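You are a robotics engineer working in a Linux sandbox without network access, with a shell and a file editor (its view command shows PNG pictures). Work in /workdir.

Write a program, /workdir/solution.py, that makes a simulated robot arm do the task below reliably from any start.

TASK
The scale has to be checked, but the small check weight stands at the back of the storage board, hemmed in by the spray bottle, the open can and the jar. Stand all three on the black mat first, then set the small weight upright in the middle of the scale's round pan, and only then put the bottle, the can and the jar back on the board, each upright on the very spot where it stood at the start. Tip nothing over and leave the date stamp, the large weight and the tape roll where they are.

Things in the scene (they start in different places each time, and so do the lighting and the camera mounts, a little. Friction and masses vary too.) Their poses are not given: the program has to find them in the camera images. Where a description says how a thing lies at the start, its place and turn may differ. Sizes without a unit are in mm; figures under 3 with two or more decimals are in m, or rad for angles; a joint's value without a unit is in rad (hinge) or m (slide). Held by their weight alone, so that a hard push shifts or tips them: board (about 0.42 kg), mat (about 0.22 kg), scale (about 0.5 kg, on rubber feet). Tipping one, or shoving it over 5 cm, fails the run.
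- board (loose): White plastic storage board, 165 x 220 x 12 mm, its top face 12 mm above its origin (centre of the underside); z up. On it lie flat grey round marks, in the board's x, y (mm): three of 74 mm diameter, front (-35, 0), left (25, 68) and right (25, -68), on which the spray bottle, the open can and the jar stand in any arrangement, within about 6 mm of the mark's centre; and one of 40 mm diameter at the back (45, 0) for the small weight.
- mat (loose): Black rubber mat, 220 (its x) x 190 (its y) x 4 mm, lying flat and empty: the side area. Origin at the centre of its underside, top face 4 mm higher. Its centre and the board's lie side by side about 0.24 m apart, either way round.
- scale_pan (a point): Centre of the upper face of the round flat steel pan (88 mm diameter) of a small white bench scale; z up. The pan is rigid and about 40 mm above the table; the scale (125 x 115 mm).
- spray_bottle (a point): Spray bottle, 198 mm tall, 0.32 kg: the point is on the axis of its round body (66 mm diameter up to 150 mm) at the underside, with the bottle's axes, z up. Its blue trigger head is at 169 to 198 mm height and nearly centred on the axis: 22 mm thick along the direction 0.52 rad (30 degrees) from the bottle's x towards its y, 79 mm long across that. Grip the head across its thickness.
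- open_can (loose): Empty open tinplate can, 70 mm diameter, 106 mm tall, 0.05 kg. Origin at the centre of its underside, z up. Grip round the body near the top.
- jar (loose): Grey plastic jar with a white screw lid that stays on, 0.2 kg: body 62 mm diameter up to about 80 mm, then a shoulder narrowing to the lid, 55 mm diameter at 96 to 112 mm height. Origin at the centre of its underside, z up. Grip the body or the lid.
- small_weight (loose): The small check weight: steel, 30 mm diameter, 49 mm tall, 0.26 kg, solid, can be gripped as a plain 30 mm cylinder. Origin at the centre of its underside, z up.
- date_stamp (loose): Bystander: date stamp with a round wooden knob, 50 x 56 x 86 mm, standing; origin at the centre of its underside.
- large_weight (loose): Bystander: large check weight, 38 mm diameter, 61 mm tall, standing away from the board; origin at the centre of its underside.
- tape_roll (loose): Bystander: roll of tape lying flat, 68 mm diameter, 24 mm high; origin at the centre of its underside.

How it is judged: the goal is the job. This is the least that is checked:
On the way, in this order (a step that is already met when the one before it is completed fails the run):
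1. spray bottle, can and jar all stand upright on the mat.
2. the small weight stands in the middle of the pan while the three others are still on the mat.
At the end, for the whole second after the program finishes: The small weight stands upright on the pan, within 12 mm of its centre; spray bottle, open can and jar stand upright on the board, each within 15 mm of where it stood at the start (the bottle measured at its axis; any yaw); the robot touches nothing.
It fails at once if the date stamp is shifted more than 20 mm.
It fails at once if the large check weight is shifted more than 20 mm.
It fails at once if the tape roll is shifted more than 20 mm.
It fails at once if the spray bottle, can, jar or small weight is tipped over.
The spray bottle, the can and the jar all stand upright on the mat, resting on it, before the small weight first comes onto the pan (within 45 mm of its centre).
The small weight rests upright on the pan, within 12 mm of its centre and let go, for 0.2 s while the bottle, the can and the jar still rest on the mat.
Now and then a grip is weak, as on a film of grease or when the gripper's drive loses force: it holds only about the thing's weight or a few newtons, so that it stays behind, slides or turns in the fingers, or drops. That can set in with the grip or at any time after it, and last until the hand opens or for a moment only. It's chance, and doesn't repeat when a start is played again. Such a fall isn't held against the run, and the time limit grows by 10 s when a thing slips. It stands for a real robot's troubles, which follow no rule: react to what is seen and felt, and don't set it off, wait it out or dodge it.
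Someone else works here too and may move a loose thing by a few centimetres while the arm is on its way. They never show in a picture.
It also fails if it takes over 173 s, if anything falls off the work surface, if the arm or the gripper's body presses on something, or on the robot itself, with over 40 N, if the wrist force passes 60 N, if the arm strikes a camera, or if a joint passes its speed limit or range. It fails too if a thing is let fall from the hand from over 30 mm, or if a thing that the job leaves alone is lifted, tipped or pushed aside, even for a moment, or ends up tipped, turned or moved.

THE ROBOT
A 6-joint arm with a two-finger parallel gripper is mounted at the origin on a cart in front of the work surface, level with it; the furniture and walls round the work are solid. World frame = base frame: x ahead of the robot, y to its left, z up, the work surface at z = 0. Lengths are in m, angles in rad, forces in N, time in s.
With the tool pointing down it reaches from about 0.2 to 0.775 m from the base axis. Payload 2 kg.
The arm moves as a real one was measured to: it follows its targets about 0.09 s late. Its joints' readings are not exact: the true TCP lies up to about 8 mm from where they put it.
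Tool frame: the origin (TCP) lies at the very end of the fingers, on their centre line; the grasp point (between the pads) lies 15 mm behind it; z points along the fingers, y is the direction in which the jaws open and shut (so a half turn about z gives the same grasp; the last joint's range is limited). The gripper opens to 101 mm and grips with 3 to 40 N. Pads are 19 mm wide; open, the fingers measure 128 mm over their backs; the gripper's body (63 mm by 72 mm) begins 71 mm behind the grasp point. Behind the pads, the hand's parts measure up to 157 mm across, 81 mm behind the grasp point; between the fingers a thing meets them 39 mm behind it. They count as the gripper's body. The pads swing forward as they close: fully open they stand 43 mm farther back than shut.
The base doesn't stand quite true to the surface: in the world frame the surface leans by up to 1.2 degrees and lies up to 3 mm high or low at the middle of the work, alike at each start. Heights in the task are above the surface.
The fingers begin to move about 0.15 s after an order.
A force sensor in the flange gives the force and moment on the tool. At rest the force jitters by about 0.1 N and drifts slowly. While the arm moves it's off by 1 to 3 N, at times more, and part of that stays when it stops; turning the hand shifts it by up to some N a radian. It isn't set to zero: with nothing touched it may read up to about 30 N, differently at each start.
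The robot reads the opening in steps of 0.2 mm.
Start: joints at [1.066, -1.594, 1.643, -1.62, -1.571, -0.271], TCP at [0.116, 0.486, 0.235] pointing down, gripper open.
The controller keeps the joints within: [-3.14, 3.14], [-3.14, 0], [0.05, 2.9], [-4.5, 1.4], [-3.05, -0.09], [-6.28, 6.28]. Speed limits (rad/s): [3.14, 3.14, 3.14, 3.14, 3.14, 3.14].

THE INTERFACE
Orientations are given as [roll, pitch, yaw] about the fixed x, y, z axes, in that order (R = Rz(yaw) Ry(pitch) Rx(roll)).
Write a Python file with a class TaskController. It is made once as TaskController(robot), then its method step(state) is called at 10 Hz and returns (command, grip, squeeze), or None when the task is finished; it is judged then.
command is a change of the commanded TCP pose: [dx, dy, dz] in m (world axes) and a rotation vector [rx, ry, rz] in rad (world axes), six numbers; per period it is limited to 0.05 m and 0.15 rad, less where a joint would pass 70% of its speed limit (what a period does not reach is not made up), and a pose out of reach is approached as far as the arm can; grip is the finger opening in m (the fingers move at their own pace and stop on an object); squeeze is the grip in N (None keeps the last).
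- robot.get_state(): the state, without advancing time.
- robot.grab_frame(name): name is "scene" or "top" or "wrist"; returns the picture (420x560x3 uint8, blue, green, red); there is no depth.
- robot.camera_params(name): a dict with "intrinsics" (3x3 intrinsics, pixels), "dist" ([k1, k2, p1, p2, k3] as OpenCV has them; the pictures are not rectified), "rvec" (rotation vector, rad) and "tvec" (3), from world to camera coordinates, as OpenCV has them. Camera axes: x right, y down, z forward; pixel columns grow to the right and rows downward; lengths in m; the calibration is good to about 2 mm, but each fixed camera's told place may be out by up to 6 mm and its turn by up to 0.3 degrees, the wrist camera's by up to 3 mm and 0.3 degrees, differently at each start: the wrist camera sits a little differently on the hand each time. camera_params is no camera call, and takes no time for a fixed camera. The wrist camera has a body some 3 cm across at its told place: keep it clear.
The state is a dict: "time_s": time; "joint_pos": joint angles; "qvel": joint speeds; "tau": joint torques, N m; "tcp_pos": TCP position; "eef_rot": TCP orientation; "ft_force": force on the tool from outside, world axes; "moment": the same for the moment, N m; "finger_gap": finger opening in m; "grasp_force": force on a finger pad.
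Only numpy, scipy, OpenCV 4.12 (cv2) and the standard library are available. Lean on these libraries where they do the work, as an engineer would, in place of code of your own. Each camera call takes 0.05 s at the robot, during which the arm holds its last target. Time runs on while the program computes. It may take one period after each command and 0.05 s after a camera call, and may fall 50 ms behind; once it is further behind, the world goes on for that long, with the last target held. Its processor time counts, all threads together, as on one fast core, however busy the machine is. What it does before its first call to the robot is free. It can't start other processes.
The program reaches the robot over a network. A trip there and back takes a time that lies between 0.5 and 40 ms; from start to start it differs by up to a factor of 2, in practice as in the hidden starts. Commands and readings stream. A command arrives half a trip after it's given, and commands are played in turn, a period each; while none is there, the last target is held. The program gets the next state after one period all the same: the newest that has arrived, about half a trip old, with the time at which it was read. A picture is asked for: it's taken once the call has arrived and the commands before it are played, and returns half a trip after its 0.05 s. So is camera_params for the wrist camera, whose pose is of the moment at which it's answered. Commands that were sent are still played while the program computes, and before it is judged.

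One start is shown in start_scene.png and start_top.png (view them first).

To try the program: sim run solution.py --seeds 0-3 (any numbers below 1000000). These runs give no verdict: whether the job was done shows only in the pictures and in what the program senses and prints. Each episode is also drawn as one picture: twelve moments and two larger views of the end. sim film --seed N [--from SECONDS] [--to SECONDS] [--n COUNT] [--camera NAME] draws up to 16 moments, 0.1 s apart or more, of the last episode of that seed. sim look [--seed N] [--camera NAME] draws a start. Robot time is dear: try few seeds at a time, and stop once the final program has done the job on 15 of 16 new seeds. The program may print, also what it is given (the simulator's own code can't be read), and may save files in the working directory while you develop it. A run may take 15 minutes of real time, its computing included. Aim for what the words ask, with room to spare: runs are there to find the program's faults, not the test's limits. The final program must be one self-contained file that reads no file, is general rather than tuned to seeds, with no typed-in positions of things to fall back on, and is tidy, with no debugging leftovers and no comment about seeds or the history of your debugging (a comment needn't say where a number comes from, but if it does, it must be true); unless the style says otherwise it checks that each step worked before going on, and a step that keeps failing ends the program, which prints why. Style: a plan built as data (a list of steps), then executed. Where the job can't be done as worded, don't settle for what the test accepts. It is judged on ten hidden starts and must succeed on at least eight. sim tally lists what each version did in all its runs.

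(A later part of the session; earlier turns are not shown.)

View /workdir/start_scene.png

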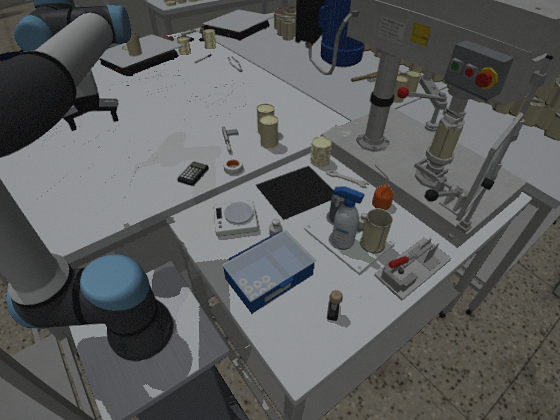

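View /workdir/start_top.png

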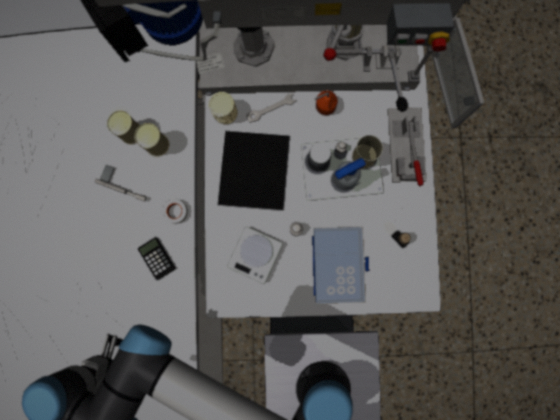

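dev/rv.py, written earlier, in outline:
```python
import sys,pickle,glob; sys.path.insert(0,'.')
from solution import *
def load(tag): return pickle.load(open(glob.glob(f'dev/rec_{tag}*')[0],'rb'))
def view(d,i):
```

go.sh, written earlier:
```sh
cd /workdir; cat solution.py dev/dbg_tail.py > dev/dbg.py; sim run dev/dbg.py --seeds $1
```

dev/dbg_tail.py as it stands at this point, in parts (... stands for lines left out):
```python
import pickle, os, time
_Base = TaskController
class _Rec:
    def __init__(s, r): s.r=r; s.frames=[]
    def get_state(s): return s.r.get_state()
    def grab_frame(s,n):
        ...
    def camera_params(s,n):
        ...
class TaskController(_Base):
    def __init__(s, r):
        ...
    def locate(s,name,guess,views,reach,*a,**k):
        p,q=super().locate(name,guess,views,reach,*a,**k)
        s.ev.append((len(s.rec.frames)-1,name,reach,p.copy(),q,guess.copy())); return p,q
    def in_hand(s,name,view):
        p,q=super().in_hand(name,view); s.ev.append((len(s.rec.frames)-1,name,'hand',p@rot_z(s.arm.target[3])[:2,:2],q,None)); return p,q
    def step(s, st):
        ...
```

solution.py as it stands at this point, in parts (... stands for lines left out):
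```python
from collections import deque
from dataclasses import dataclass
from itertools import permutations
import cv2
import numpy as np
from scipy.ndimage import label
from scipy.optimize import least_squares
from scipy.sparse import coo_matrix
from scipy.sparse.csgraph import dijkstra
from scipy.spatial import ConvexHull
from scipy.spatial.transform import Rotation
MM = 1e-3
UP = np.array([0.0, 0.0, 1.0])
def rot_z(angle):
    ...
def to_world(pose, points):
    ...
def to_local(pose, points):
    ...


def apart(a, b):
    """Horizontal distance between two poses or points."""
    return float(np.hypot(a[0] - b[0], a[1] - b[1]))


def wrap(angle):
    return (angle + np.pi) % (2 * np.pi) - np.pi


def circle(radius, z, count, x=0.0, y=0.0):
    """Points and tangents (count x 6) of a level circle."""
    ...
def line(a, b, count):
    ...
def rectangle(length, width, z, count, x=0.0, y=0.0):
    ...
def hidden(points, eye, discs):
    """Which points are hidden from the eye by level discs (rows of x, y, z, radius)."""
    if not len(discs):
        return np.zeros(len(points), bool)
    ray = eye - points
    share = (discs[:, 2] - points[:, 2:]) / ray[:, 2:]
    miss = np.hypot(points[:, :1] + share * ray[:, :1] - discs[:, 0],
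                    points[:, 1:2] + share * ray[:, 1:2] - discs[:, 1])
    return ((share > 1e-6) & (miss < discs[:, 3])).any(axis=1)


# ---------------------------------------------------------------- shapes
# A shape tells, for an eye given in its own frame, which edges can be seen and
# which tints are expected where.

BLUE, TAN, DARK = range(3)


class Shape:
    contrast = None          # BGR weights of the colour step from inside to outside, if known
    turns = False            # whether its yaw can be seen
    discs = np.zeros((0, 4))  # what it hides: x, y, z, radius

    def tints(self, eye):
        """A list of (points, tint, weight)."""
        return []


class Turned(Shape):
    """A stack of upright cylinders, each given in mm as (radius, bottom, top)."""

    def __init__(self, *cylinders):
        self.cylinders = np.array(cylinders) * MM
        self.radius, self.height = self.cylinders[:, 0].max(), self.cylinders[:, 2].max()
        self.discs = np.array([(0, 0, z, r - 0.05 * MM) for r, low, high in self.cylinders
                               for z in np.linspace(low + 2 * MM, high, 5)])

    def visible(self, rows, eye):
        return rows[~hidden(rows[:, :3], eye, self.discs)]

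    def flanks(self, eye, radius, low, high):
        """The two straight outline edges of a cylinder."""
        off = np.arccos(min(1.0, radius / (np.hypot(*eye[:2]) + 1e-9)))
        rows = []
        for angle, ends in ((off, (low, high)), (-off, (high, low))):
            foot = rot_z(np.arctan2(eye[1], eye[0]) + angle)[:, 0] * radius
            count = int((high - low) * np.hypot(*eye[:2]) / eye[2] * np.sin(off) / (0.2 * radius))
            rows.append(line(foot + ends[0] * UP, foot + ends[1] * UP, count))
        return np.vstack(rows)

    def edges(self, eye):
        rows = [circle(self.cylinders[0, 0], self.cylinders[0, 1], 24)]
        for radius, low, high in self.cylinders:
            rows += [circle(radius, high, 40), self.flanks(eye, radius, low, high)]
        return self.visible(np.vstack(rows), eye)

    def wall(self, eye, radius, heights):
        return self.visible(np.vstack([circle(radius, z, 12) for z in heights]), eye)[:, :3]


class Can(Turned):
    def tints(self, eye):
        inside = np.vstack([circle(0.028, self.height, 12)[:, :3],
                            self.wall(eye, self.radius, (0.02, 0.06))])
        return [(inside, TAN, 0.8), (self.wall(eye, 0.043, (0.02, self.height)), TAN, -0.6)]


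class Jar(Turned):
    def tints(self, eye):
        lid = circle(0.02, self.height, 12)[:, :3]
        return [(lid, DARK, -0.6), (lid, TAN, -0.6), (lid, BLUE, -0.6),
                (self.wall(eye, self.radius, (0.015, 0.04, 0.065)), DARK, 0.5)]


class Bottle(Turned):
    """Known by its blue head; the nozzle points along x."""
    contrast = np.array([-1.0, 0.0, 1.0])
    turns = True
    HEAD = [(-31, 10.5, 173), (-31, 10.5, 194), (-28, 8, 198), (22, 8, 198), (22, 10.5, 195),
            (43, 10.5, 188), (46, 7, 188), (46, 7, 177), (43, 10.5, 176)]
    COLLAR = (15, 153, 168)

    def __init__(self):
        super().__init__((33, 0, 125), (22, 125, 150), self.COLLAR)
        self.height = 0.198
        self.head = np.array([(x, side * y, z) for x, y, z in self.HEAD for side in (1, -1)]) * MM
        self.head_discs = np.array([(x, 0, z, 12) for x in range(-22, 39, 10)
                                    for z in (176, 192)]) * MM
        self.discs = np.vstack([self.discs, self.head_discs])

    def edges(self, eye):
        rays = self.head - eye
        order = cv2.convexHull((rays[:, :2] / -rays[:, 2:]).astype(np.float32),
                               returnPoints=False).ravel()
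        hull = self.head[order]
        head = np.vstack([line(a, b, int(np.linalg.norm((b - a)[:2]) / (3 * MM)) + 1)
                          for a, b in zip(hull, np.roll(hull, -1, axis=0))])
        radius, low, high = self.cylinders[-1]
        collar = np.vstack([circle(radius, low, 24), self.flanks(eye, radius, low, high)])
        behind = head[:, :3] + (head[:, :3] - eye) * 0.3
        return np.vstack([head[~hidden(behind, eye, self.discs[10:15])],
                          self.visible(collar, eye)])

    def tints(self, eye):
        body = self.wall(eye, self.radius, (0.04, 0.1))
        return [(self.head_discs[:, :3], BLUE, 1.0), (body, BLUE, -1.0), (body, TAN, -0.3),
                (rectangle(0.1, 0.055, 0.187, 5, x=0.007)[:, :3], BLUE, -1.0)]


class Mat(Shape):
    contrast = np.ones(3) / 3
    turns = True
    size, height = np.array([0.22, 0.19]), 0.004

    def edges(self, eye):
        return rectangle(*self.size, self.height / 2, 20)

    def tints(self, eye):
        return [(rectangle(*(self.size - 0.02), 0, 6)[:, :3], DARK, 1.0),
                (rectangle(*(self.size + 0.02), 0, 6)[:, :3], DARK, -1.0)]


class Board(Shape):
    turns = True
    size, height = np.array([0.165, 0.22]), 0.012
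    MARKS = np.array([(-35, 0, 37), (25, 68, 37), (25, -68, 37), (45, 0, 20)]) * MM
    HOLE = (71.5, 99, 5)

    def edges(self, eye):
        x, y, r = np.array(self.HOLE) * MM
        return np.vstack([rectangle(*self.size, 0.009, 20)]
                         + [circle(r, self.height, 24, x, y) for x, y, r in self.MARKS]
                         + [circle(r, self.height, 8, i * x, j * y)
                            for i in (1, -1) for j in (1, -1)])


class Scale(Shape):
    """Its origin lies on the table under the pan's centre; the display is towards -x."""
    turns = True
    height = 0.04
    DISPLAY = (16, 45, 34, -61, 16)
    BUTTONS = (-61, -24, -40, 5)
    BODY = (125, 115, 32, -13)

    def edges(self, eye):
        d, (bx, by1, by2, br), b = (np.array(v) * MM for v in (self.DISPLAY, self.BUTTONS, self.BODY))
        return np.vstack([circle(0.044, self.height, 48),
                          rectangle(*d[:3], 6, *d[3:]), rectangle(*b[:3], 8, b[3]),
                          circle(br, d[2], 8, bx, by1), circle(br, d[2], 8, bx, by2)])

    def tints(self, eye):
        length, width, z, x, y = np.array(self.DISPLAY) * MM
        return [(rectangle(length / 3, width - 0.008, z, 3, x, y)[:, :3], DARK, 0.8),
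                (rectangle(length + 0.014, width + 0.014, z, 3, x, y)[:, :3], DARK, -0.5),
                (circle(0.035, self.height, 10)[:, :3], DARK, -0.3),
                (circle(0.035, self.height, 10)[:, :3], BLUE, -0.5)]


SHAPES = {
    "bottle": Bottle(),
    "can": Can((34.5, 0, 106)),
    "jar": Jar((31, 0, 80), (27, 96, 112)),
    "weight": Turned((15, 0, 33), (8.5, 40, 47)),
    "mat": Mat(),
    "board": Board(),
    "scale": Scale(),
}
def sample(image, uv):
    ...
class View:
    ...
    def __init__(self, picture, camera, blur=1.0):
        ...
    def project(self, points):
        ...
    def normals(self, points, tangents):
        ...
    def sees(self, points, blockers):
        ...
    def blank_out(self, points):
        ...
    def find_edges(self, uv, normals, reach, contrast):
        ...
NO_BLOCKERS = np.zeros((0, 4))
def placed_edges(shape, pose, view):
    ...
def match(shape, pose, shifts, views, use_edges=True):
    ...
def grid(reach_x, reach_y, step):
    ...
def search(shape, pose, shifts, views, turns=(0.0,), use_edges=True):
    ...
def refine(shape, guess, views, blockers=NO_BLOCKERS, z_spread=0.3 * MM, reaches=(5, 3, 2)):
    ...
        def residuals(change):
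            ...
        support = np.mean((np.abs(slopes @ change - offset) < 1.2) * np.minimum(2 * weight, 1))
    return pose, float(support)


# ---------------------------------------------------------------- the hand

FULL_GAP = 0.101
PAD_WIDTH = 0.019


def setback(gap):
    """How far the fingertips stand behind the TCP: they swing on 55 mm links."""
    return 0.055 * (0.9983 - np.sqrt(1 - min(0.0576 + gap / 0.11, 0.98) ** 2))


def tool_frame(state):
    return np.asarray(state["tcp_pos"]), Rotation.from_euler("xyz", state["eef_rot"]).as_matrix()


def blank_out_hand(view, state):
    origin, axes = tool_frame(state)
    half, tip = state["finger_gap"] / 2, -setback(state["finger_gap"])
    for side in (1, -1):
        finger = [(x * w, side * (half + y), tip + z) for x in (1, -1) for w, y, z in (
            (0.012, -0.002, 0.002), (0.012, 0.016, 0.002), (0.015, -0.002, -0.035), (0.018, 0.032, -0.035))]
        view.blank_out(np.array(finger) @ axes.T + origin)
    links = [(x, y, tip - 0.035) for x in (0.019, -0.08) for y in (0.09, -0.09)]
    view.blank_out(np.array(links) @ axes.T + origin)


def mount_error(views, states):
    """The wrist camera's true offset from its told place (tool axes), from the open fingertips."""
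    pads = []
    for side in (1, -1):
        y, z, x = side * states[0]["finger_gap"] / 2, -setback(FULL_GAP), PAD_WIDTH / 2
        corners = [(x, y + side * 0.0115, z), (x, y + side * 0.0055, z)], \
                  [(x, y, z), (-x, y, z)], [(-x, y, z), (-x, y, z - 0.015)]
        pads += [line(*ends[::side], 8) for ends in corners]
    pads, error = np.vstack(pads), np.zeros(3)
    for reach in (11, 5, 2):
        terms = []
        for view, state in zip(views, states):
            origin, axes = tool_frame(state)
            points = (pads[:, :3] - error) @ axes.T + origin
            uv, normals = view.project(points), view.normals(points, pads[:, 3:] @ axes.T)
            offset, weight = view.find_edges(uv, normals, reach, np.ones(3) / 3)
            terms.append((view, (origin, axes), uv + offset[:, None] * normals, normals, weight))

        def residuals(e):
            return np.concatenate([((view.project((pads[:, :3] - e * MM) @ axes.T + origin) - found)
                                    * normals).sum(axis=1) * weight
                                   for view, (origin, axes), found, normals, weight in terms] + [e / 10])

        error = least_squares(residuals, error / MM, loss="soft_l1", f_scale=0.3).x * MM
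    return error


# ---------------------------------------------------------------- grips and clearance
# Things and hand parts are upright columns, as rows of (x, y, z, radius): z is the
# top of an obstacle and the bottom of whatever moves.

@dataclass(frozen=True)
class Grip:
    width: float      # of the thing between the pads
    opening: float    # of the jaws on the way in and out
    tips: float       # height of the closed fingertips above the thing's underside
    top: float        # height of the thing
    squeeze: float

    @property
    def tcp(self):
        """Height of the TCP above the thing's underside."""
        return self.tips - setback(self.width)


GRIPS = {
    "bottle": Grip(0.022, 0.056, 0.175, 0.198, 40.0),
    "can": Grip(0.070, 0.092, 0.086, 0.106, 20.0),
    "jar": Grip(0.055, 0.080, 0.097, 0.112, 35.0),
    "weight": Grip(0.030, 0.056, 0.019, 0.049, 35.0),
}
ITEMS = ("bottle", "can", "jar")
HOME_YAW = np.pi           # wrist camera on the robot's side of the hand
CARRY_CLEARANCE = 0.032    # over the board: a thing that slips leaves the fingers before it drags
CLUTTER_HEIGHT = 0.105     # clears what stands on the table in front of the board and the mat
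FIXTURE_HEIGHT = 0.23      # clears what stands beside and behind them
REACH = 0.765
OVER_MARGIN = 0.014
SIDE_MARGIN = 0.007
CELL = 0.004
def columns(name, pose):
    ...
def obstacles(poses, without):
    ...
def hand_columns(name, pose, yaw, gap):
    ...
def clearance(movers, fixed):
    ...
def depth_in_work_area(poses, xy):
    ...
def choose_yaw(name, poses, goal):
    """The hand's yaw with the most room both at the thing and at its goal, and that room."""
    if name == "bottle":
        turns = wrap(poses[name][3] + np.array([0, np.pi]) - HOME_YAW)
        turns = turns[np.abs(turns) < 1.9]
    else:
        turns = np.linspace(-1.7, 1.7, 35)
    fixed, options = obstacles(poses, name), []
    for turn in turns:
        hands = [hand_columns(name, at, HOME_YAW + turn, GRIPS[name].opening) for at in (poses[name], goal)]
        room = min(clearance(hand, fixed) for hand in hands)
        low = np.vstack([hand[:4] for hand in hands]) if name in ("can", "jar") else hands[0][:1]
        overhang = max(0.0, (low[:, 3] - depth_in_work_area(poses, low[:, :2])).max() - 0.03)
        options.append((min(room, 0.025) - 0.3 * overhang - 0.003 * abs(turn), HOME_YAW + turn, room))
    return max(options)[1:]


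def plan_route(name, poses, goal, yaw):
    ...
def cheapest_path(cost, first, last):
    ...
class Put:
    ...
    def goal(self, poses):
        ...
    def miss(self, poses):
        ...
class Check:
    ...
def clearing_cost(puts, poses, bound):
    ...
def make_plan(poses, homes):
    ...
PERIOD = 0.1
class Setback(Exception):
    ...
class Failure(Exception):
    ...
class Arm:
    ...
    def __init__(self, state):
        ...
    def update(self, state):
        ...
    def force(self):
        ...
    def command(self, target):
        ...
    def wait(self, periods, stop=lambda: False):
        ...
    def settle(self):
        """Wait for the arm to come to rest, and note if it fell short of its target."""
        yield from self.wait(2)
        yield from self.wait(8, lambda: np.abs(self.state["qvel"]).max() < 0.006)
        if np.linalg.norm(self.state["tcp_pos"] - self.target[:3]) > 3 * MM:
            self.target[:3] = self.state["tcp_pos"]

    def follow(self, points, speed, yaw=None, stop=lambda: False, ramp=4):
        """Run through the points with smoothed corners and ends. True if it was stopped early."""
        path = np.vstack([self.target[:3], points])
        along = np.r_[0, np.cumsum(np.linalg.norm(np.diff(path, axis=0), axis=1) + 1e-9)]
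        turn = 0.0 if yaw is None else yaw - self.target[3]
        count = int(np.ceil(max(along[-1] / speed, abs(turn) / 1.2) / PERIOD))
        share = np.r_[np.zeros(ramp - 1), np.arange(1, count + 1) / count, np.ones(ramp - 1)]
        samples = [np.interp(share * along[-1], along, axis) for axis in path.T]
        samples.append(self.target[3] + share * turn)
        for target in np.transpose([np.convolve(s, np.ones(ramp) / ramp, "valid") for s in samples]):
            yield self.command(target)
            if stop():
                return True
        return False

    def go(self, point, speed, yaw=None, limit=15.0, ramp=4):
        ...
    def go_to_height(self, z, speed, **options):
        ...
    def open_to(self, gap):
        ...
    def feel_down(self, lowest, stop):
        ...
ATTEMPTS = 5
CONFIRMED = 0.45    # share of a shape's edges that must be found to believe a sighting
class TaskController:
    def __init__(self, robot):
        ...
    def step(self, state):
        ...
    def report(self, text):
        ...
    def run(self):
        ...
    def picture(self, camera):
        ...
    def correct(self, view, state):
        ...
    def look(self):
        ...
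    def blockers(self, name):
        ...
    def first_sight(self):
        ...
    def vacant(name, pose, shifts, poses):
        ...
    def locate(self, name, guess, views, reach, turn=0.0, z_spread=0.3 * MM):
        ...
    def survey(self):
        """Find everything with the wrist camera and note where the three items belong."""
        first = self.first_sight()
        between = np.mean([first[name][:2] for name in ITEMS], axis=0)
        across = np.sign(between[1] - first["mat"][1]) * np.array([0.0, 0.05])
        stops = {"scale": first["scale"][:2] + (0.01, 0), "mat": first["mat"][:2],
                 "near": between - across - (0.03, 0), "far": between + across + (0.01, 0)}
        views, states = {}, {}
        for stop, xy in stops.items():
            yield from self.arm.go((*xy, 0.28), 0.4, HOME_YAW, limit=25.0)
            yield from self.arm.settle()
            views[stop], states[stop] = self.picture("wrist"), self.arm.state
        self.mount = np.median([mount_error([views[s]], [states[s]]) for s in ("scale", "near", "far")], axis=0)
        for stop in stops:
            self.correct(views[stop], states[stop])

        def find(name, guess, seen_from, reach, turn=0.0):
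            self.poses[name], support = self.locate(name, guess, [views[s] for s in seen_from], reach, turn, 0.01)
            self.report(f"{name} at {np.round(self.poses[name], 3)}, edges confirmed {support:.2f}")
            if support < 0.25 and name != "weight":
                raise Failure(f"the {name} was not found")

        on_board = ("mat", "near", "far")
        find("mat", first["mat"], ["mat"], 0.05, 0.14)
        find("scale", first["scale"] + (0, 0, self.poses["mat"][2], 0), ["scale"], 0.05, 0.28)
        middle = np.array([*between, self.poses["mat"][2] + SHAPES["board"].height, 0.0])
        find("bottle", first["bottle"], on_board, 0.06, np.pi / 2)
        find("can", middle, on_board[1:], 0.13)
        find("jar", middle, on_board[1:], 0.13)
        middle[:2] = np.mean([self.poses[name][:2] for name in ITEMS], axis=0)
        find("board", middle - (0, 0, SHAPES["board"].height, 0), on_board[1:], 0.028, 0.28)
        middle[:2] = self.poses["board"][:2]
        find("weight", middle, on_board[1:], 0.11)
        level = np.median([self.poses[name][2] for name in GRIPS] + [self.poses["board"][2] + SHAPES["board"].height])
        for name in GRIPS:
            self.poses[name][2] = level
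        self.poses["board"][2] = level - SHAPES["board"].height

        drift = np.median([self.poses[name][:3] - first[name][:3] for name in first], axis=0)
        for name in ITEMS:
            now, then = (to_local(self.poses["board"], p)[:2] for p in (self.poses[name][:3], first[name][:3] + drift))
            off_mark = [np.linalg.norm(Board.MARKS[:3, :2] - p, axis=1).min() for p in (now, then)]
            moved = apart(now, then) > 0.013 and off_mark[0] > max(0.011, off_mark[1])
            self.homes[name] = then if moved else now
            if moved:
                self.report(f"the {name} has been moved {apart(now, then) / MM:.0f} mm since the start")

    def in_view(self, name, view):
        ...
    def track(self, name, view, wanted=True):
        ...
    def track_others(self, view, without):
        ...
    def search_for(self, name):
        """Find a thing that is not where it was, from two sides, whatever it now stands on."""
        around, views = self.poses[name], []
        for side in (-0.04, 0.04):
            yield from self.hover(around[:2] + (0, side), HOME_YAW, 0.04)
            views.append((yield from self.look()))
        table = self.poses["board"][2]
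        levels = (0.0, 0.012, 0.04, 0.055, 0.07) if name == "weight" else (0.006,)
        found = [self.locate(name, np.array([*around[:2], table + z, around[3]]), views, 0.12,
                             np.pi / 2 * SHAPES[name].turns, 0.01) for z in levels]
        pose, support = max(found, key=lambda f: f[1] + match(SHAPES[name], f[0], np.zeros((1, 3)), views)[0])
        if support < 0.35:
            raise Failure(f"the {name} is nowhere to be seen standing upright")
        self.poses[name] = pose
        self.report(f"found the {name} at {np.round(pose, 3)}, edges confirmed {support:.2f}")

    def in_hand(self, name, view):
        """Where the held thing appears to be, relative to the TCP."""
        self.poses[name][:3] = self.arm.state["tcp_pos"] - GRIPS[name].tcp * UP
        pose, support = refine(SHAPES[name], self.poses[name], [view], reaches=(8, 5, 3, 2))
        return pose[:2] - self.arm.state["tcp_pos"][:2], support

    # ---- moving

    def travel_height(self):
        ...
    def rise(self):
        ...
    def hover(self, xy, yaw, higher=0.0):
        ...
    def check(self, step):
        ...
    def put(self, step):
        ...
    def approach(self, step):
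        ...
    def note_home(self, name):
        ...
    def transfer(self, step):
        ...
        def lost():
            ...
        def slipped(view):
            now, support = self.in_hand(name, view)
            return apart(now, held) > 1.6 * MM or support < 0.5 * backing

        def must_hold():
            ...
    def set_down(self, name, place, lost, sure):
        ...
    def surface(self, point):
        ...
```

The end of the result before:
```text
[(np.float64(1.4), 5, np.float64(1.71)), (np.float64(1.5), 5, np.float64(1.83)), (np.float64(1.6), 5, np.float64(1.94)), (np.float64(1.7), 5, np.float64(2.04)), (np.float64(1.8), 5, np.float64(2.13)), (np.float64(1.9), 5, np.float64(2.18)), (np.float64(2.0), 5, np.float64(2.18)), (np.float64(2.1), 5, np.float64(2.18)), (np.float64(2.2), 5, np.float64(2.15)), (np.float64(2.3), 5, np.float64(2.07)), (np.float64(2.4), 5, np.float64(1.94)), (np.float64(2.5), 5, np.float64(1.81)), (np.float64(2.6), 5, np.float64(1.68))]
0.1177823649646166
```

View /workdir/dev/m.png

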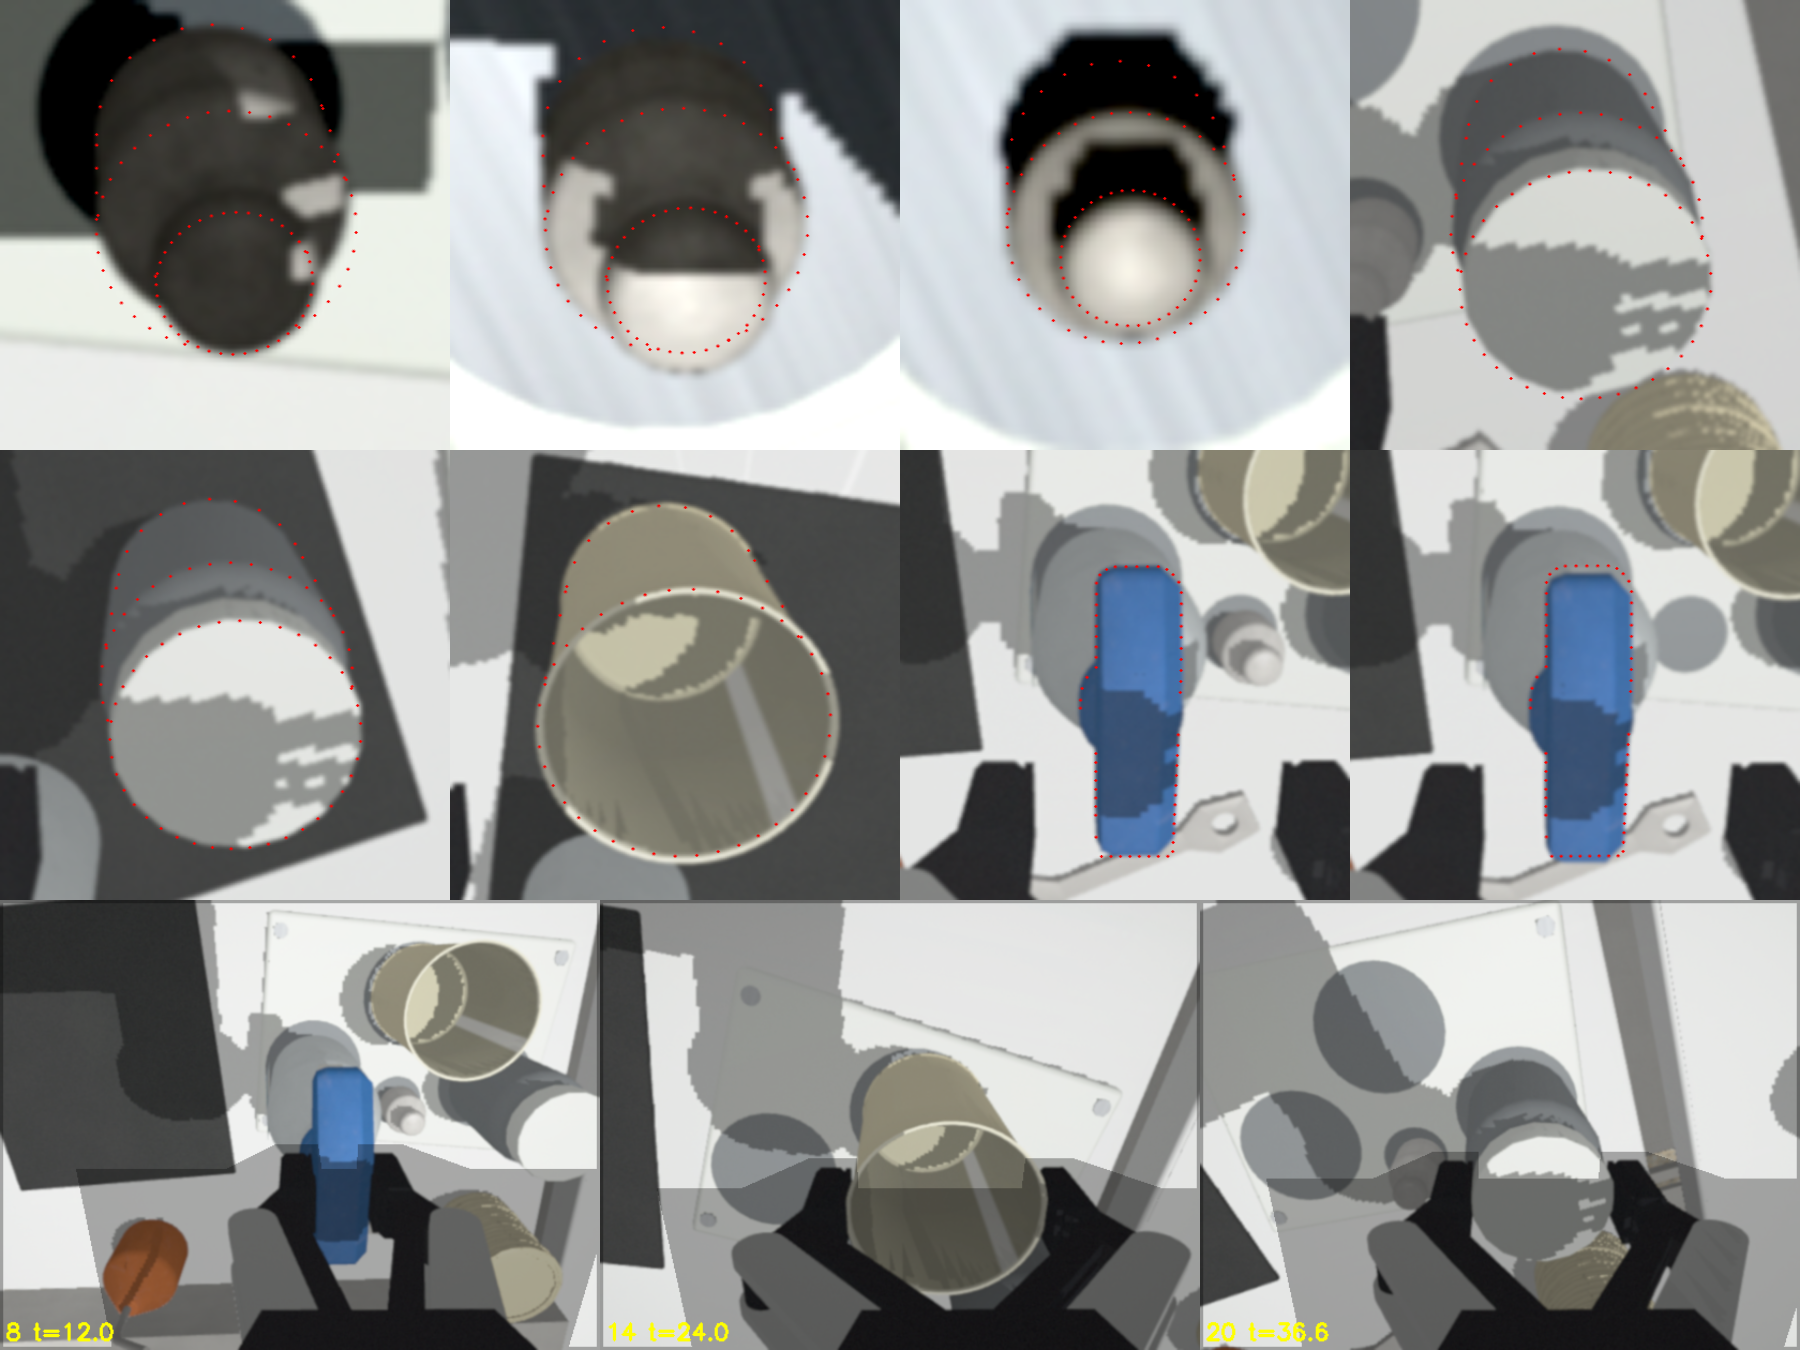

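```bash
cd /workdir; python3 - <<'E'
s=open('solution.py').read()
a=s.index('def blank_out_hand');b=s.index('def mount_error')
s=s[:a]+'''def blank_out_hand(view, state):
    origin, axes = tool_frame(state)
    half, tip = state["finger_gap"] / 2, -setback(state["finger_gap"])
    knuckle = tip - 0.046
    # Each part is given by corners (half width along x, y, z) and mirrored in x and y.
    finger = [(0.0105, half - 0.001, tip + 0.001), (0.0105, half + 0.014, tip + 0.001),
              (0.011, half - 0.001, tip - 0.025), (0.012, half + 0.028, knuckle)]
    link = [(0.011, half + 0.001, tip - 0.03), (0.02, half + 0.012, knuckle + 0.006),
            (0.02, half + 0.032, knuckle + 0.006), (0.02, 0.035, -0.105), (0.011, 0.003, -0.088)]
    body = [(0.021, 0.0, -0.096), (0.021, 0.045, -0.096), (0.021, 0.045, -0.12)]
    for part in (finger, link, body):
        for side in (1, -1):
            corners = [(face * x, side * y, z) for x, y, z in part for face in (1, -1)]
            view.blank_out(np.array(corners) @ axes.T + origin)


'''+s[b:]
open('solution.py','w').write(s)
E
cat > dev/z2.py <<'E'
import sys; sys.path.insert(0,'dev')
from rv import *
from scipy.optimize import minimize
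d=load('15516')
for n,mk,x0 in (('weight',lambda x:Turned((x[0],0,x[1]-2),(x[4],x[1]-2,x[1]),(x[2],40,x[3])),[15,33,8.5,47,14.5]),('weight',lambda x:Turned((x[0],0,x[1]),(x[2],40,x[3])),[15,33,8.5,47]),('jar',lambda x:Jar((x[0],0,x[1]),(x[2],96,x[3])),[31,80,27,112]),('can',lambda x:Can((x[0],0,x[1])),[34.5,106])):
    E={e[0]:e for e in d['ev'] if e[1]==n and e[2]==.008}
    V={i:view(d,i) for i in E}
    def f(x):
        sh=mk(x);return -np.mean([refine(sh,E[i][3],[V[i]],reaches=(4,2))[1] for i in E])
    r=minimize(f,x0,method='Nelder-Mead',options=dict(maxfev=120,initial_simplex=np.vstack([x0,x0-np.eye(len(x0))*[1,2,-1,2,1][:len(x0)]])))
    print(n,f(x0),r.fun,r.x)
r=[draw(d,i) for i in (8,14,20,27,3,46)]
cv2.imwrite('dev/m.png',np.vstack([np.hstack(r[:3]),np.hstack(r[3:])]))
E
OMP_NUM_THREADS=1 python3 dev/z2.py
```

View /workdir/dev/m.png

```text
weight -0.6407858227953885 -0.7820807371034463 [15.1 32.   9.9 47.7 14.7]
weight -0.6273205655735564 -0.7757691856055099 [14.9 31.6  9.9 48.4]
jar -0.6970849637725762 -0.7617853714742823 [ 30.6  80.1  26.9 111. ]
can -0.7851863308267555 -0.8272357641790616 [ 34.4 106.9]
```

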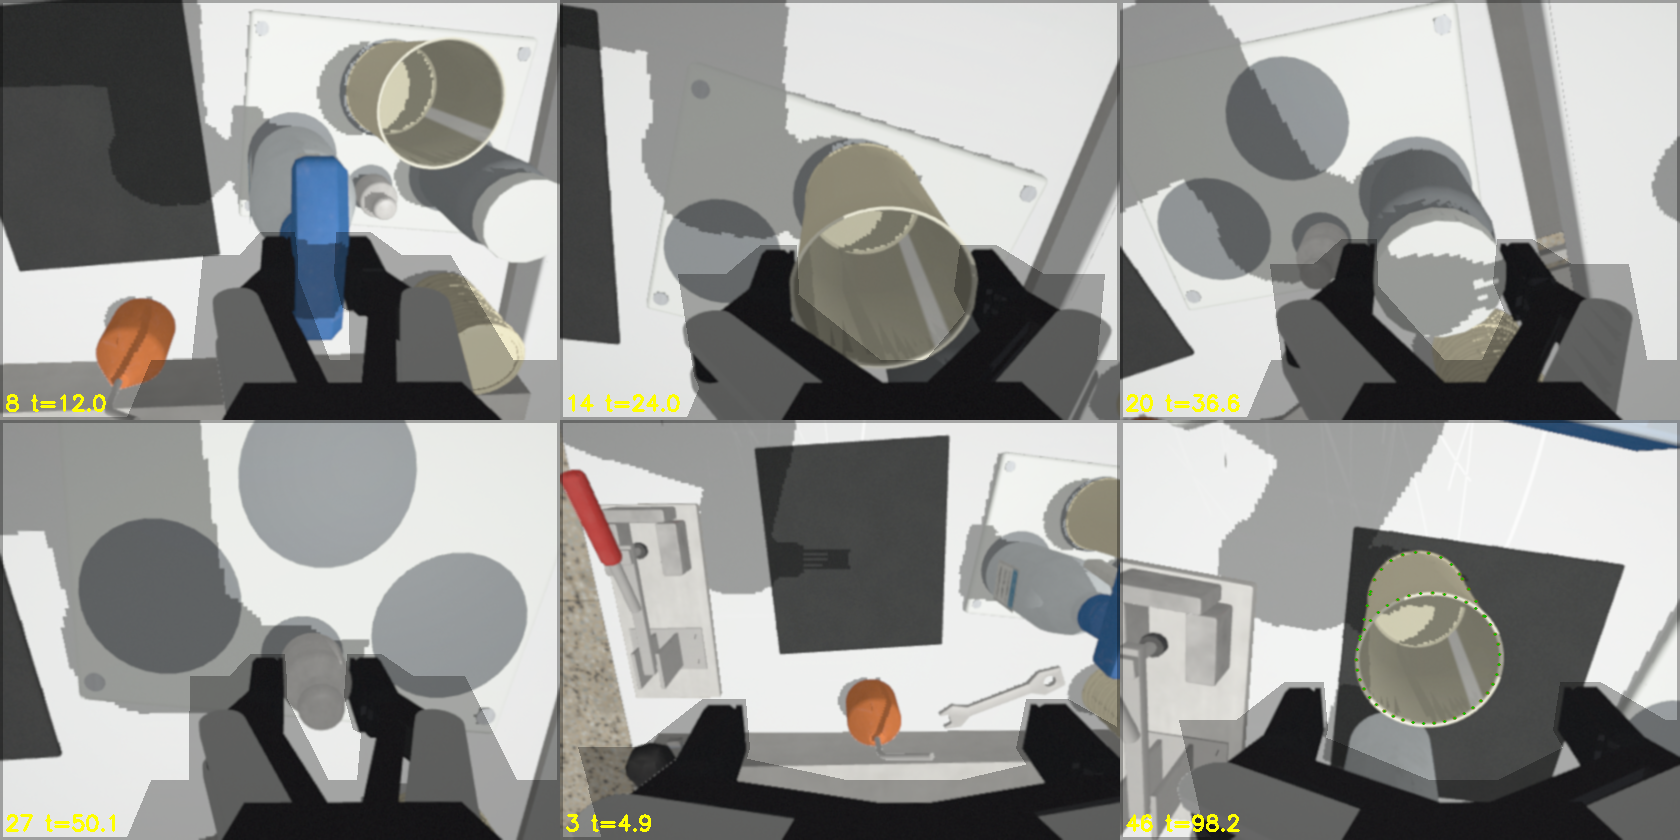

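```bash
cd /workdir; python3 - <<'E'
s=open('solution.py').read()
def R(a,b):
    global s
    assert s.count(a)==1,(a,s.count(a)); s=s.replace(a,b)
R('Can((34.5, 0, 106))','Can((34.4, 0, 106.5))');R('Jar((31, 0, 80), (27, 96, 112))','Jar((30.6, 0, 80), (26.9, 96, 111.3))');R('(15, 0, 33), (8.5, 40, 47)','(14.9, 0, 31.6), (9.8, 40, 48)')
R('0.056, 0.019, 0.049','0.056, 0.018, 0.049')
R('''        low = np.vstack([hand[:4] for hand in hands]) if name in ("can", "jar") else hands[0][:1]
        overhang = max(0.0, (low[:, 3] - depth_in_work_area(poses, low[:, :2])).max() - 0.03)
''','''        fingers = np.vstack([hand[:6] for hand in hands])
        overhang = np.max(fingers[:, 3] - depth_in_work_area(poses, fingers[:, :2]) - 0.03, initial=0.0)
        if name == "weight":
            overhang = 0.0
''')
R('abs(turn) / 1.2','abs(turn) / 1.1');R('(*xy, 0.28), 0.4,','(*xy, 0.28), 0.32,')
R('''            self.target[:3] = self.state["tcp_pos"]
''','''            self.target[:3] = self.state["tcp_pos"]
        self.target[3] += wrap(self.state["eef_rot"][2] - self.target[3])
''')
R('''    def in_hand(self, name, view):
        """Where the held thing appears to be, relative to the TCP."""
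        self.poses[name][:3] = self.arm.state["tcp_pos"] - GRIPS[name].tcp * UP
''','''    def in_hand(self, name, view, expected=(0.0, 0.0)):
        """Where the held thing appears to be relative to the TCP; sliding down shows as a shift too."""
        self.poses[name][:3] = self.arm.state["tcp_pos"] + (*expected, -GRIPS[name].tcp)
''')
R('[view], reaches=(8, 5, 3, 2))','[view], reaches=(5, 3, 2))')
R('''self.in_hand(name, view)
            return apart(now, held) > 1.6 * MM or support < 0.5 * backing''','''self.in_hand(name, view, held)
            return apart(now, held) > 2 * MM or support < 0.6 * backing''')
open('solution.py','w').write(s)
s=open('dev/dbg_tail.py').read()
s=s.replace('def in_hand(s,name,view):','def in_hand(s,name,view,*a):').replace('in_hand(name,view)','in_hand(name,view,*a)')
open('dev/dbg_tail.py','w').write(s)
E
time bash dev/go.sh 111,124,151,154
```

```text
seed 111: ran (102.97 s, 2.46 s of it while the program computed)
  peaks (forces smoothed over 0.04 s; joint_speed as a share of its limit): {'wrist_N': 18.77, 'joint_speed': 0.51}
  printed:
       7.6 s  mat at [ 0.598 -0.068 -0.002  0.114], edges confirmed 1.00
       7.6 s  scale at [ 0.373  0.22  -0.008 -0.05 ], edges confirmed 0.75
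       7.6 s  bottle at [5.440e-01 1.810e-01 4.000e-03 6.693e+00], edges confirmed 0.78
       7.6 s  can at [0.602 0.113 0.007 0.   ], edges confirmed 0.84
       7.6 s  jar at [0.599 0.254 0.006 0.   ], edges confirmed 0.77
       7.6 s  board at [ 0.577  0.181 -0.004  0.041], edges confirmed 0.73
       7.6 s  weight at [0.62  0.183 0.005 0.   ], edges confirmed 0.84
      20.4 s  can on the mat, 1.3 mm off its spot
      33.0 s  bottle on the mat, 2.1 mm off its spot
      45.1 s  jar on the mat, 0.5 mm off its spot
      46.6 s  checked: can on the mat, bottle on the mat, jar on the mat
      59.6 s  weight on the scale, 2.1 mm off its spot
      72.6 s  jar on the board, 0.2 mm off its spot
      85.3 s  bottle on the board, 0.9 mm off its spot
      97.9 s  can on the board, 1.1 mm off its spot
     101.4 s  checked: weight on the scale, jar on the board, bottle on the board, can on the board
     101.4 s  job done
    /workdir/dev/rec_15769_2650.pkl mount [ 0.8 -0.7  1.8]
seed 124: ran (104.06 s, 2.47 s of it while the program computed)
  peaks (forces smoothed over 0.04 s; joint_speed as a share of its limit): {'wrist_N': 16.78, 'joint_speed': 0.52}
  printed:
       7.2 s  mat at [ 0.572  0.189 -0.008  0.023], edges confirmed 1.00
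       7.2 s  scale at [ 0.378  0.188 -0.011 -0.077], edges confirmed 0.86
       7.2 s  bottle at [ 6.040e-01 -1.160e-01  9.000e-03  9.039e+00], edges confirmed 0.85
       7.2 s  can at [ 0.597  0.016  0.005 -0.   ], edges confirmed 0.86
       7.2 s  jar at [ 0.536 -0.056  0.01   0.   ], edges confirmed 0.69
       7.2 s  board at [ 0.571 -0.053 -0.004  0.067], edges confirmed 0.78
       7.2 s  weight at [ 0.531 -0.134  0.009  0.   ], edges confirmed 0.79
      19.7 s  can on the mat, 1.9 mm off its spot
      33.4 s  bottle on the mat, 0.8 mm off its spot
      45.1 s  jar on the mat, 1.0 mm off its spot
      46.6 s  checked: can on the mat, bottle on the mat, jar on the mat
      60.8 s  weight on the scale, 1.8 mm off its spot
      73.1 s  jar on the board, 0.7 mm off its spot
      86.0 s  bottle on the board, 1.0 mm off its spot
      98.7 s  can on the board, 1.9 mm off its spot
     102.5 s  checked: weight on the scale, jar on the board, bottle on the board, can on the board
     102.5 s  job done
    /workdir/dev/rec_15777_2649.pkl mount [ 1.8 -0.4  0.8]
seed 151: ran (105.82 s, 3.06 s of it while the program computed)
  peaks (forces smoothed over 0.04 s; joint_speed as a share of its limit): {'wrist_N': 16.6, 'joint_speed': 0.53}
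  printed:
       7.4 s  mat at [ 0.607  0.2   -0.007  0.094], edges confirmed 1.00
       7.4 s  scale at [ 0.39   0.182 -0.011  0.125], edges confirmed 0.91
       7.4 s  bottle at [ 0.573 -0.043  0.012  5.746], edges confirmed 0.71
       7.4 s  can at [0.635 0.028 0.005 0.   ], edges confirmed 0.73
       7.4 s  jar at [ 0.639 -0.111  0.011  0.   ], edges confirmed 0.59
       7.4 s  board at [ 0.61  -0.045 -0.006  0.045], edges confirmed 0.64
       7.4 s  weight at [ 0.65  -0.041  0.009  0.   ], edges confirmed 0.80
      20.5 s  can on the mat, 0.8 mm off its spot
      33.9 s  bottle on the mat, 3.6 mm off its spot
      46.8 s  jar on the mat, 0.1 mm off its spot
      48.3 s  checked: can on the mat, bottle on the mat, jar on the mat
      61.8 s  weight on the scale, 3.0 mm off its spot
      74.4 s  jar on the board, 0.4 mm off its spot
      87.4 s  bottle on the board, 1.1 mm off its spot
     100.3 s  can on the board, 1.3 mm off its spot
     104.3 s  checked: weight on the scale, jar on the board, bottle on the board, can on the board
     104.3 s  job done
    /workdir/dev/rec_15777_2652.pkl mount [0.7 1.5 2.9]
seed 154: ran (104.03 s, 3.09 s of it while the program computed)
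  peaks (forces smoothed over 0.04 s; joint_speed as a share of its limit): {'wrist_N': 12.53, 'joint_speed': 0.53}
  printed:
       7.7 s  mat at [ 0.586 -0.075 -0.003  0.089], edges confirmed 1.00
       7.7 s  scale at [ 0.373  0.19  -0.008  0.131], edges confirmed 0.84
       7.7 s  bottle at [ 6.050e-01  2.480e-01 -1.000e-03  1.039e+00], edges confirmed 0.64
       7.7 s  can at [0.596 0.11  0.004 0.   ], edges confirmed 0.73
       7.7 s  jar at [0.539 0.18  0.01  0.   ], edges confirmed 0.78
       7.7 s  board at [ 0.573  0.179 -0.004 -0.069], edges confirmed 0.77
       7.7 s  weight at [0.618 0.174 0.004 0.   ], edges confirmed 0.75
      20.2 s  can on the mat, 1.4 mm off its spot
      32.7 s  jar on the mat, 0.7 mm off its spot
      45.5 s  bottle on the mat, 2.6 mm off its spot
      47.5 s  checked: can on the mat, jar on the mat, bottle on the mat
      60.4 s  weight on the scale, 2.2 mm off its spot
      72.8 s  bottle on the board, 0.3 mm off its spot
      85.7 s  jar on the board, 0.7 mm off its spot
      99.1 s  can on the board, 1.9 mm off its spot
     102.5 s  checked: weight on the scale, bottle on the board, jar on the board, can on the board
     102.5 s  job done
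    /workdir/dev/rec_15773_2648.pkl mount [0.2 0.9 1.6]
seed 111 drawn, picture: /workdir/pics/film_9_111.png
seed 124 drawn, picture: /workdir/pics/film_9_124.png
seed 151 drawn, picture: /workdir/pics/film_9_151.png
seed 154 drawn, picture: /workdir/pics/film_9_154.png
4 run

real	2m17.153s
user	0m0.036s
sys	0m0.007s
```

```bash
cd /workdir; python3 - <<'E'
s=open('solution.py').read()
def R(a,b):
    global s
    assert s.count(a)==1,(a,s.count(a)); s=s.replace(a,b)
R('-setback(FULL_GAP), PAD_WIDTH / 2','-OPEN_TIP, PAD_WIDTH / 2')
R('PAD_WIDTH = 0.019\n','PAD_WIDTH = 0.019\nOPEN_TIP = 0.0452    # how far behind the TCP the camera sees the tip of a fully open finger\n')
R('{np.round(self.poses[name], 3)}, edges','{in_mm(self.poses[name])}, edges');R('{np.round(pose, 3)}, edges','{in_mm(pose)}, edges')
R('def wrap(angle)','''def in_mm(pose):
    return "({:.0f}, {:.0f}, {:.0f}) mm".format(*pose[:3] / MM)


def wrap(angle)''')
open('solution.py','w').write(s)
E
cat > dev/g.py <<'E'
import sys; sys.path.insert(0,'dev')
from rv import *
for tag in sys.argv[1:]:
    d=load(tag);L=d['log'];gf=np.array([l[0]['grasp_force'] for l in L]);on=np.flatnonzero(np.diff((gf>0.3)*1)==1)+1;off=np.flatnonzero(np.diff((gf>0.3)*1)==-1)
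    print(tag)
    for a,b in zip(on,off):
        S=[l[0] for l in L[a:b+1]];F=np.array([s['ft_force'] for s in S])-L[a-3][0]['ft_force'];g=np.array([s['finger_gap'] for s in S])*1e3
        if len(S)<10: print('  short',S[0]['time_s'],g,gf[a:b+1]);continue
        print(f"  t {S[0]['time_s']:.1f}-{S[-1]['time_s']:.1f} gap {g[3:-2].min():.1f}-{g[3:-2].max():.1f} force {gf[a+3:b-1].min():.1f}-{gf[a+3:b-1].max():.1f} Fgrip",F[2],'Fmid',np.median(F,0),f"Fzmax {F[8:,2].max():.1f} dz {1e3*(S[-1]['tcp_pos'][2]-S[0]['tcp_pos'][2]):.1f} creep {sum(abs(L[i][1][2]-L[i-1][1][2]+.0008)<1e-6 for i in range(a,b))*.8:.1f}",[(e[3]*1e3).round(1).tolist()+[round(e[4],2)] for e in d['ev'] if e[2]=='hand' and S[0]['time_s']<=d['frames'][e[0]]['st']['time_s']<=S[-1]['time_s']])
E
python3 dev/g.py 15769 15777_2652; bash dev/go.sh 200-207 | grep -v "edges confirmed [01].[6-9]\|confirmed 1.00\|drawn"
```

```text
15769
  t 13.2-19.2 gap 69.3-69.3 force 23.9-25.1 Fgrip [ 0.2  0.5 -0.2] Fmid [-0.3  0.2 -0.3] Fzmax 16.7 dz -3.0 creep 8.0 [[-0.4, 1.0, 0.83], [-0.3, 1.0, 0.83], [-0.3, 1.0, 0.79]]
  t 25.4-31.8 gap 20.7-20.7 force 35.5-36.9 Fgrip [ 0.5 -0.5 -1.8] Fmid [-0.2 -0.4 -3.3] Fzmax 7.4 dz -2.8 creep 7.2 [[1.5, 0.5, 0.48], [1.5, 0.4, 0.49], [1.7, 0.3, 0.45]]
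  t 37.7-44.1 gap 53.3-53.3 force 35.6-36.8 Fgrip [-0.5  0.4  5.2] Fmid [-0.2  0.2 -1.1] Fzmax 7.8 dz -1.9 creep 6.4 [[-0.0, 0.8, 0.59], [-0.1, 0.8, 0.69], [0.1, 1.1, 0.68]]
  t 51.2-58.5 gap 29.4-29.4 force 31.7-33.9 Fgrip [0.1 0.9 2.8] Fmid [ 0.2  0.6 -2.5] Fzmax 16.4 dz 29.1 creep 6.4 [[0.9, 0.4, 0.59], [0.2, 0.7, 0.61], [0.2, 0.8, 0.58]]
  t 64.8-71.5 gap 53.3-53.3 force 35.2-37.0 Fgrip [-1.7  0.2  6.2] Fmid [-0.2  0.  -1.7] Fzmax 8.8 dz 3.1 creep 10.4 [[0.0, 0.4, 0.71], [-0.1, 0.5, 0.72], [-0.1, 0.4, 0.77]]
  t 77.3-84.1 gap 20.7-20.7 force 36.1-37.2 Fgrip [ 0.8 -0.4 -1.4] Fmid [ 0.5 -0.1 -3.4] Fzmax 4.9 dz 3.0 creep 9.6 [[1.0, 0.3, 0.49], [1.6, 0.3, 0.48], [1.6, 0.4, 0.45]]
  t 90.3-96.6 gap 69.3-69.3 force 24.0-25.0 Fgrip [ 0.2 -0.1 -0.3] Fmid [ 0.4 -0.2 -0.5] Fzmax 11.3 dz 3.1 creep 10.4 [[-0.3, 0.3, 0.77], [-0.4, 0.1, 0.75], [0.1, 0.8, 0.76]]
15777_2652
  t 13.2-19.3 gap 69.1-69.1 force 24.0-24.8 Fgrip [-0.2  0.   0. ] Fmid [-0.2  0.2 -0.4] Fzmax 11.1 dz -11.6 creep 8.0 [[0.3, -0.0, 0.76], [0.3, 0.3, 0.9], [0.4, -0.0, 0.83]]
  t 25.8-32.7 gap 20.7-20.7 force 35.6-37.0 Fgrip [-0.4 -0.5  0.1] Fmid [-0.2 -0.5 -2.7] Fzmax 7.3 dz -14.1 creep 10.4 [[1.0, 0.4, 0.5], [0.9, 0.4, 0.47], [1.0, 0.7, 0.5]]
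  t 38.8-45.7 gap 53.6-53.6 force 35.7-37.1 Fgrip [-0.4  0.   4.2] Fmid [-0.6  0.1 -2.6] Fzmax 7.0 dz -12.5 creep 8.8 [[0.1, -0.3, 0.73], [-0.0, -0.1, 0.67], [-0.1, -0.1, 0.6]]
  t 53.1-60.7 gap 29.1-29.4 force 32.0-34.1 Fgrip [ 1.  -0.3 -0.2] Fmid [ 0.3 -0.2 -2.4] Fzmax 16.9 dz 25.3 creep 3.2 [[1.1, 0.2, 0.64], [0.8, 0.3, 0.63], [0.6, 0.3, 0.62]]
  t 66.7-73.3 gap 53.3-53.6 force 35.3-37.3 Fgrip [-1.3 -0.7  5.4] Fmid [-0.1 -0.3 -2.1] Fzmax 9.4 dz 13.6 creep 8.0 [[0.1, -0.1, 0.73], [0.1, -0.1, 0.65], [0.1, -0.2, 0.67]]
  t 79.3-86.2 gap 20.7-20.7 force 35.9-37.7 Fgrip [-0.3 -0.5  0.7] Fmid [-0.2  0.3 -2.4] Fzmax 11.0 dz 14.3 creep 7.2 [[1.3, 0.8, 0.39], [1.2, 0.9, 0.45], [0.6, 0.7, 0.47]]
  t 92.6-99.1 gap 69.3-69.3 force 24.0-24.7 Fgrip [-0.9  0.6  1. ] Fmid [ 0.1  0.3 -0.3] Fzmax 9.4 dz 12.0 creep 9.6 [[-0.0, -0.4, 0.87], [-0.0, -0.3, 0.85], [-0.2, -0.1, 0.93]]
seed 200: ran (104.72 s, 2.42 s of it while the program computed)
  peaks (forces smoothed over 0.04 s; joint_speed as a share of its limit): {'wrist_N': 15.13, 'joint_speed': 0.6}
  printed:
      20.5 s  can on the mat, 0.6 mm off its spot
      32.9 s  jar on the mat, 0.3 mm off its spot
      45.5 s  bottle on the mat, 0.8 mm off its spot
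      46.7 s  checked: can on the mat, jar on the mat, bottle on the mat
      60.4 s  weight on the scale, 3.0 mm off its spot
      72.9 s  bottle on the board, 0.5 mm off its spot
      85.8 s  jar on the board, 0.3 mm off its spot
      98.5 s  can on the board, 0.2 mm off its spot
     103.1 s  checked: weight on the scale, bottle on the board, jar on the board, can on the board
     103.1 s  job done
    /workdir/dev/rec_15933_2742.pkl mount [-0.6  0.6 -2. ]
seed 201: ran (112.97 s, 2.88 s of it while the program computed)
  peaks (forces smoothed over 0.04 s; joint_speed as a share of its limit): {'wrist_N': 14.64, 'joint_speed': 0.6}
  printed:
      20.9 s  bottle on the mat, 1.4 mm off its spot
      33.2 s  jar on the mat, 1.1 mm off its spot
      45.1 s  can on the mat, 0.7 mm off its spot
      47.5 s  checked: bottle on the mat, jar on the mat, can on the mat
      53.4 s  weight: it slipped out of the fingers
      68.0 s  weight on the scale, 3.5 mm off its spot
      79.9 s  can on the board, 1.7 mm off its spot
      93.6 s  jar on the board, 1.1 mm off its spot
     106.8 s  bottle on the board, 1.2 mm off its spot
     111.4 s  checked: weight on the scale, can on the board, jar on the board, bottle on the board
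     111.4 s  job done
    /workdir/dev/rec_15960_2741.pkl mount [ 0.5  0.5 -1.6]
seed 202: ran (105.69 s, 2.8 s of it while the program computed)
  peaks (forces smoothed over 0.04 s; joint_speed as a share of its limit): {'wrist_N': 15.04, 'joint_speed': 0.53}
  printed:
      21.3 s  bottle on the mat, 2.1 mm off its spot
      34.9 s  can on the mat, 2.4 mm off its spot
      46.4 s  jar on the mat, 0.1 mm off its spot
      47.9 s  checked: bottle on the mat, can on the mat, jar on the mat
      60.5 s  weight on the scale, 3.6 mm off its spot
      72.2 s  jar on the board, 0.3 mm off its spot
      86.4 s  can on the board, 1.7 mm off its spot
     100.4 s  bottle on the board, 4.7 mm off its spot
     104.1 s  checked: weight on the scale, jar on the board, can on the board, bottle on the board
     104.1 s  job done
    /workdir/dev/rec_15937_2743.pkl mount [ 2.3  1.1 -1.5]
seed 203: ran (116.63 s, 3.08 s of it while the program computed)
  peaks (forces smoothed over 0.04 s; joint_speed as a share of its limit): {'wrist_N': 16.88, 'joint_speed': 0.54}; upsets: ['mat was moved 23 mm at 13.1 s']
  printed:
      16.8 s  the mat stands 22 mm from where it was expected
      21.3 s  can on the mat, 1.8 mm off its spot
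      34.0 s  jar on the mat, 0.5 mm off its spot
      47.0 s  bottle on the mat, 0.1 mm off its spot
      49.1 s  checked: can on the mat, jar on the mat, bottle on the mat
      73.1 s  weight on the scale, 1.8 mm off its spot
      85.3 s  bottle on the board, 1.0 mm off its spot
      98.3 s  jar on the board, 0.4 mm off its spot
     110.4 s  can on the board, 2.0 mm off its spot
     115.0 s  checked: weight on the scale, bottle on the board, jar on the board, can on the board
     115.0 s  job done
    /workdir/dev/rec_15967_2744.pkl mount [ 1.2 -0.5 -3.6]
seed 204: ran (106.67 s, 2.43 s of it while the program computed)
  peaks (forces smoothed over 0.04 s; joint_speed as a share of its limit): {'wrist_N': 10.79, 'joint_speed': 0.57}
  printed:
      20.6 s  bottle on the mat, 0.4 mm off its spot
      32.9 s  jar on the mat, 0.4 mm off its spot
      45.7 s  can on the mat, 2.3 mm off its spot
      48.1 s  checked: bottle on the mat, jar on the mat, can on the mat
      61.9 s  weight on the scale, 2.5 mm off its spot
      75.2 s  can on the board, 2.1 mm off its spot
      88.4 s  jar on the board, 0.6 mm off its spot
     100.9 s  bottle on the board, 0.9 mm off its spot
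     105.2 s  checked: weight on the scale, can on the board, jar on the board, bottle on the board
     105.2 s  job done
    /workdir/dev/rec_16062_2792.pkl mount [ 0.5  0.6 -1.8]
seed 205: stopped at 173.01 s: out of time (173.01 s, 2.88 s of it while the program computed)
  peaks (forces smoothed over 0.04 s; joint_speed as a share of its limit): {'wrist_N': 23.92, 'joint_speed': 0.65}; upsets: ['mat was moved 21 mm at 16.9 s']
  printed:
       8.2 s  bottle at (591, 184, 12) mm, edges confirmed 0.46
      18.1 s  the mat stands 21 mm from where it was expected
      21.8 s  bottle on the mat, 0.4 mm off its spot
      34.4 s  jar on the mat, 1.1 mm off its spot
      46.3 s  can on the mat, 2.0 mm off its spot
      48.8 s  checked: bottle on the mat, jar on the mat, can on the mat
seed 206: ran (104.67 s, 2.64 s of it while the program computed)
  peaks (forces smoothed over 0.04 s; joint_speed as a share of its limit): {'wrist_N': 16.38, 'joint_speed': 0.58}; upsets: ['mat was moved 22 mm at 15.1 s']
  printed:
      16.6 s  the mat stands 21 mm from where it was expected
      21.0 s  jar on the mat, 1.0 mm off its spot
      34.2 s  can on the mat, 2.6 mm off its spot
      46.7 s  bottle on the mat, 0.9 mm off its spot
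      47.9 s  checked: jar on the mat, can on the mat, bottle on the mat
      61.9 s  weight on the scale, 2.5 mm off its spot
      73.9 s  bottle on the board, 0.6 mm off its spot
      86.5 s  can on the board, 1.4 mm off its spot
      98.5 s  jar on the board, 1.0 mm off its spot
     103.1 s  checked: weight on the scale, bottle on the board, can on the board, jar on the board
     103.1 s  job done
    /workdir/dev/rec_16086_2808.pkl mount [-1.1 -0.  -2. ]
seed 207: stopped at 56.96 s: the force at the wrist passed 60 N (56.96 s, 2.46 s of it while the program computed)
  peaks (forces smoothed over 0.04 s; joint_speed as a share of its limit): {'wrist_N': 61.52, 'joint_speed': 0.55}; upsets: ['mat was moved 16 mm at 4.6 s']
  printed:
      19.6 s  bottle on the mat, 2.6 mm off its spot
      32.1 s  can on the mat, 0.3 mm off its spot
      44.8 s  jar on the mat, 0.5 mm off its spot
      46.4 s  checked: bottle on the mat, can on the mat, jar on the mat
8 run
```

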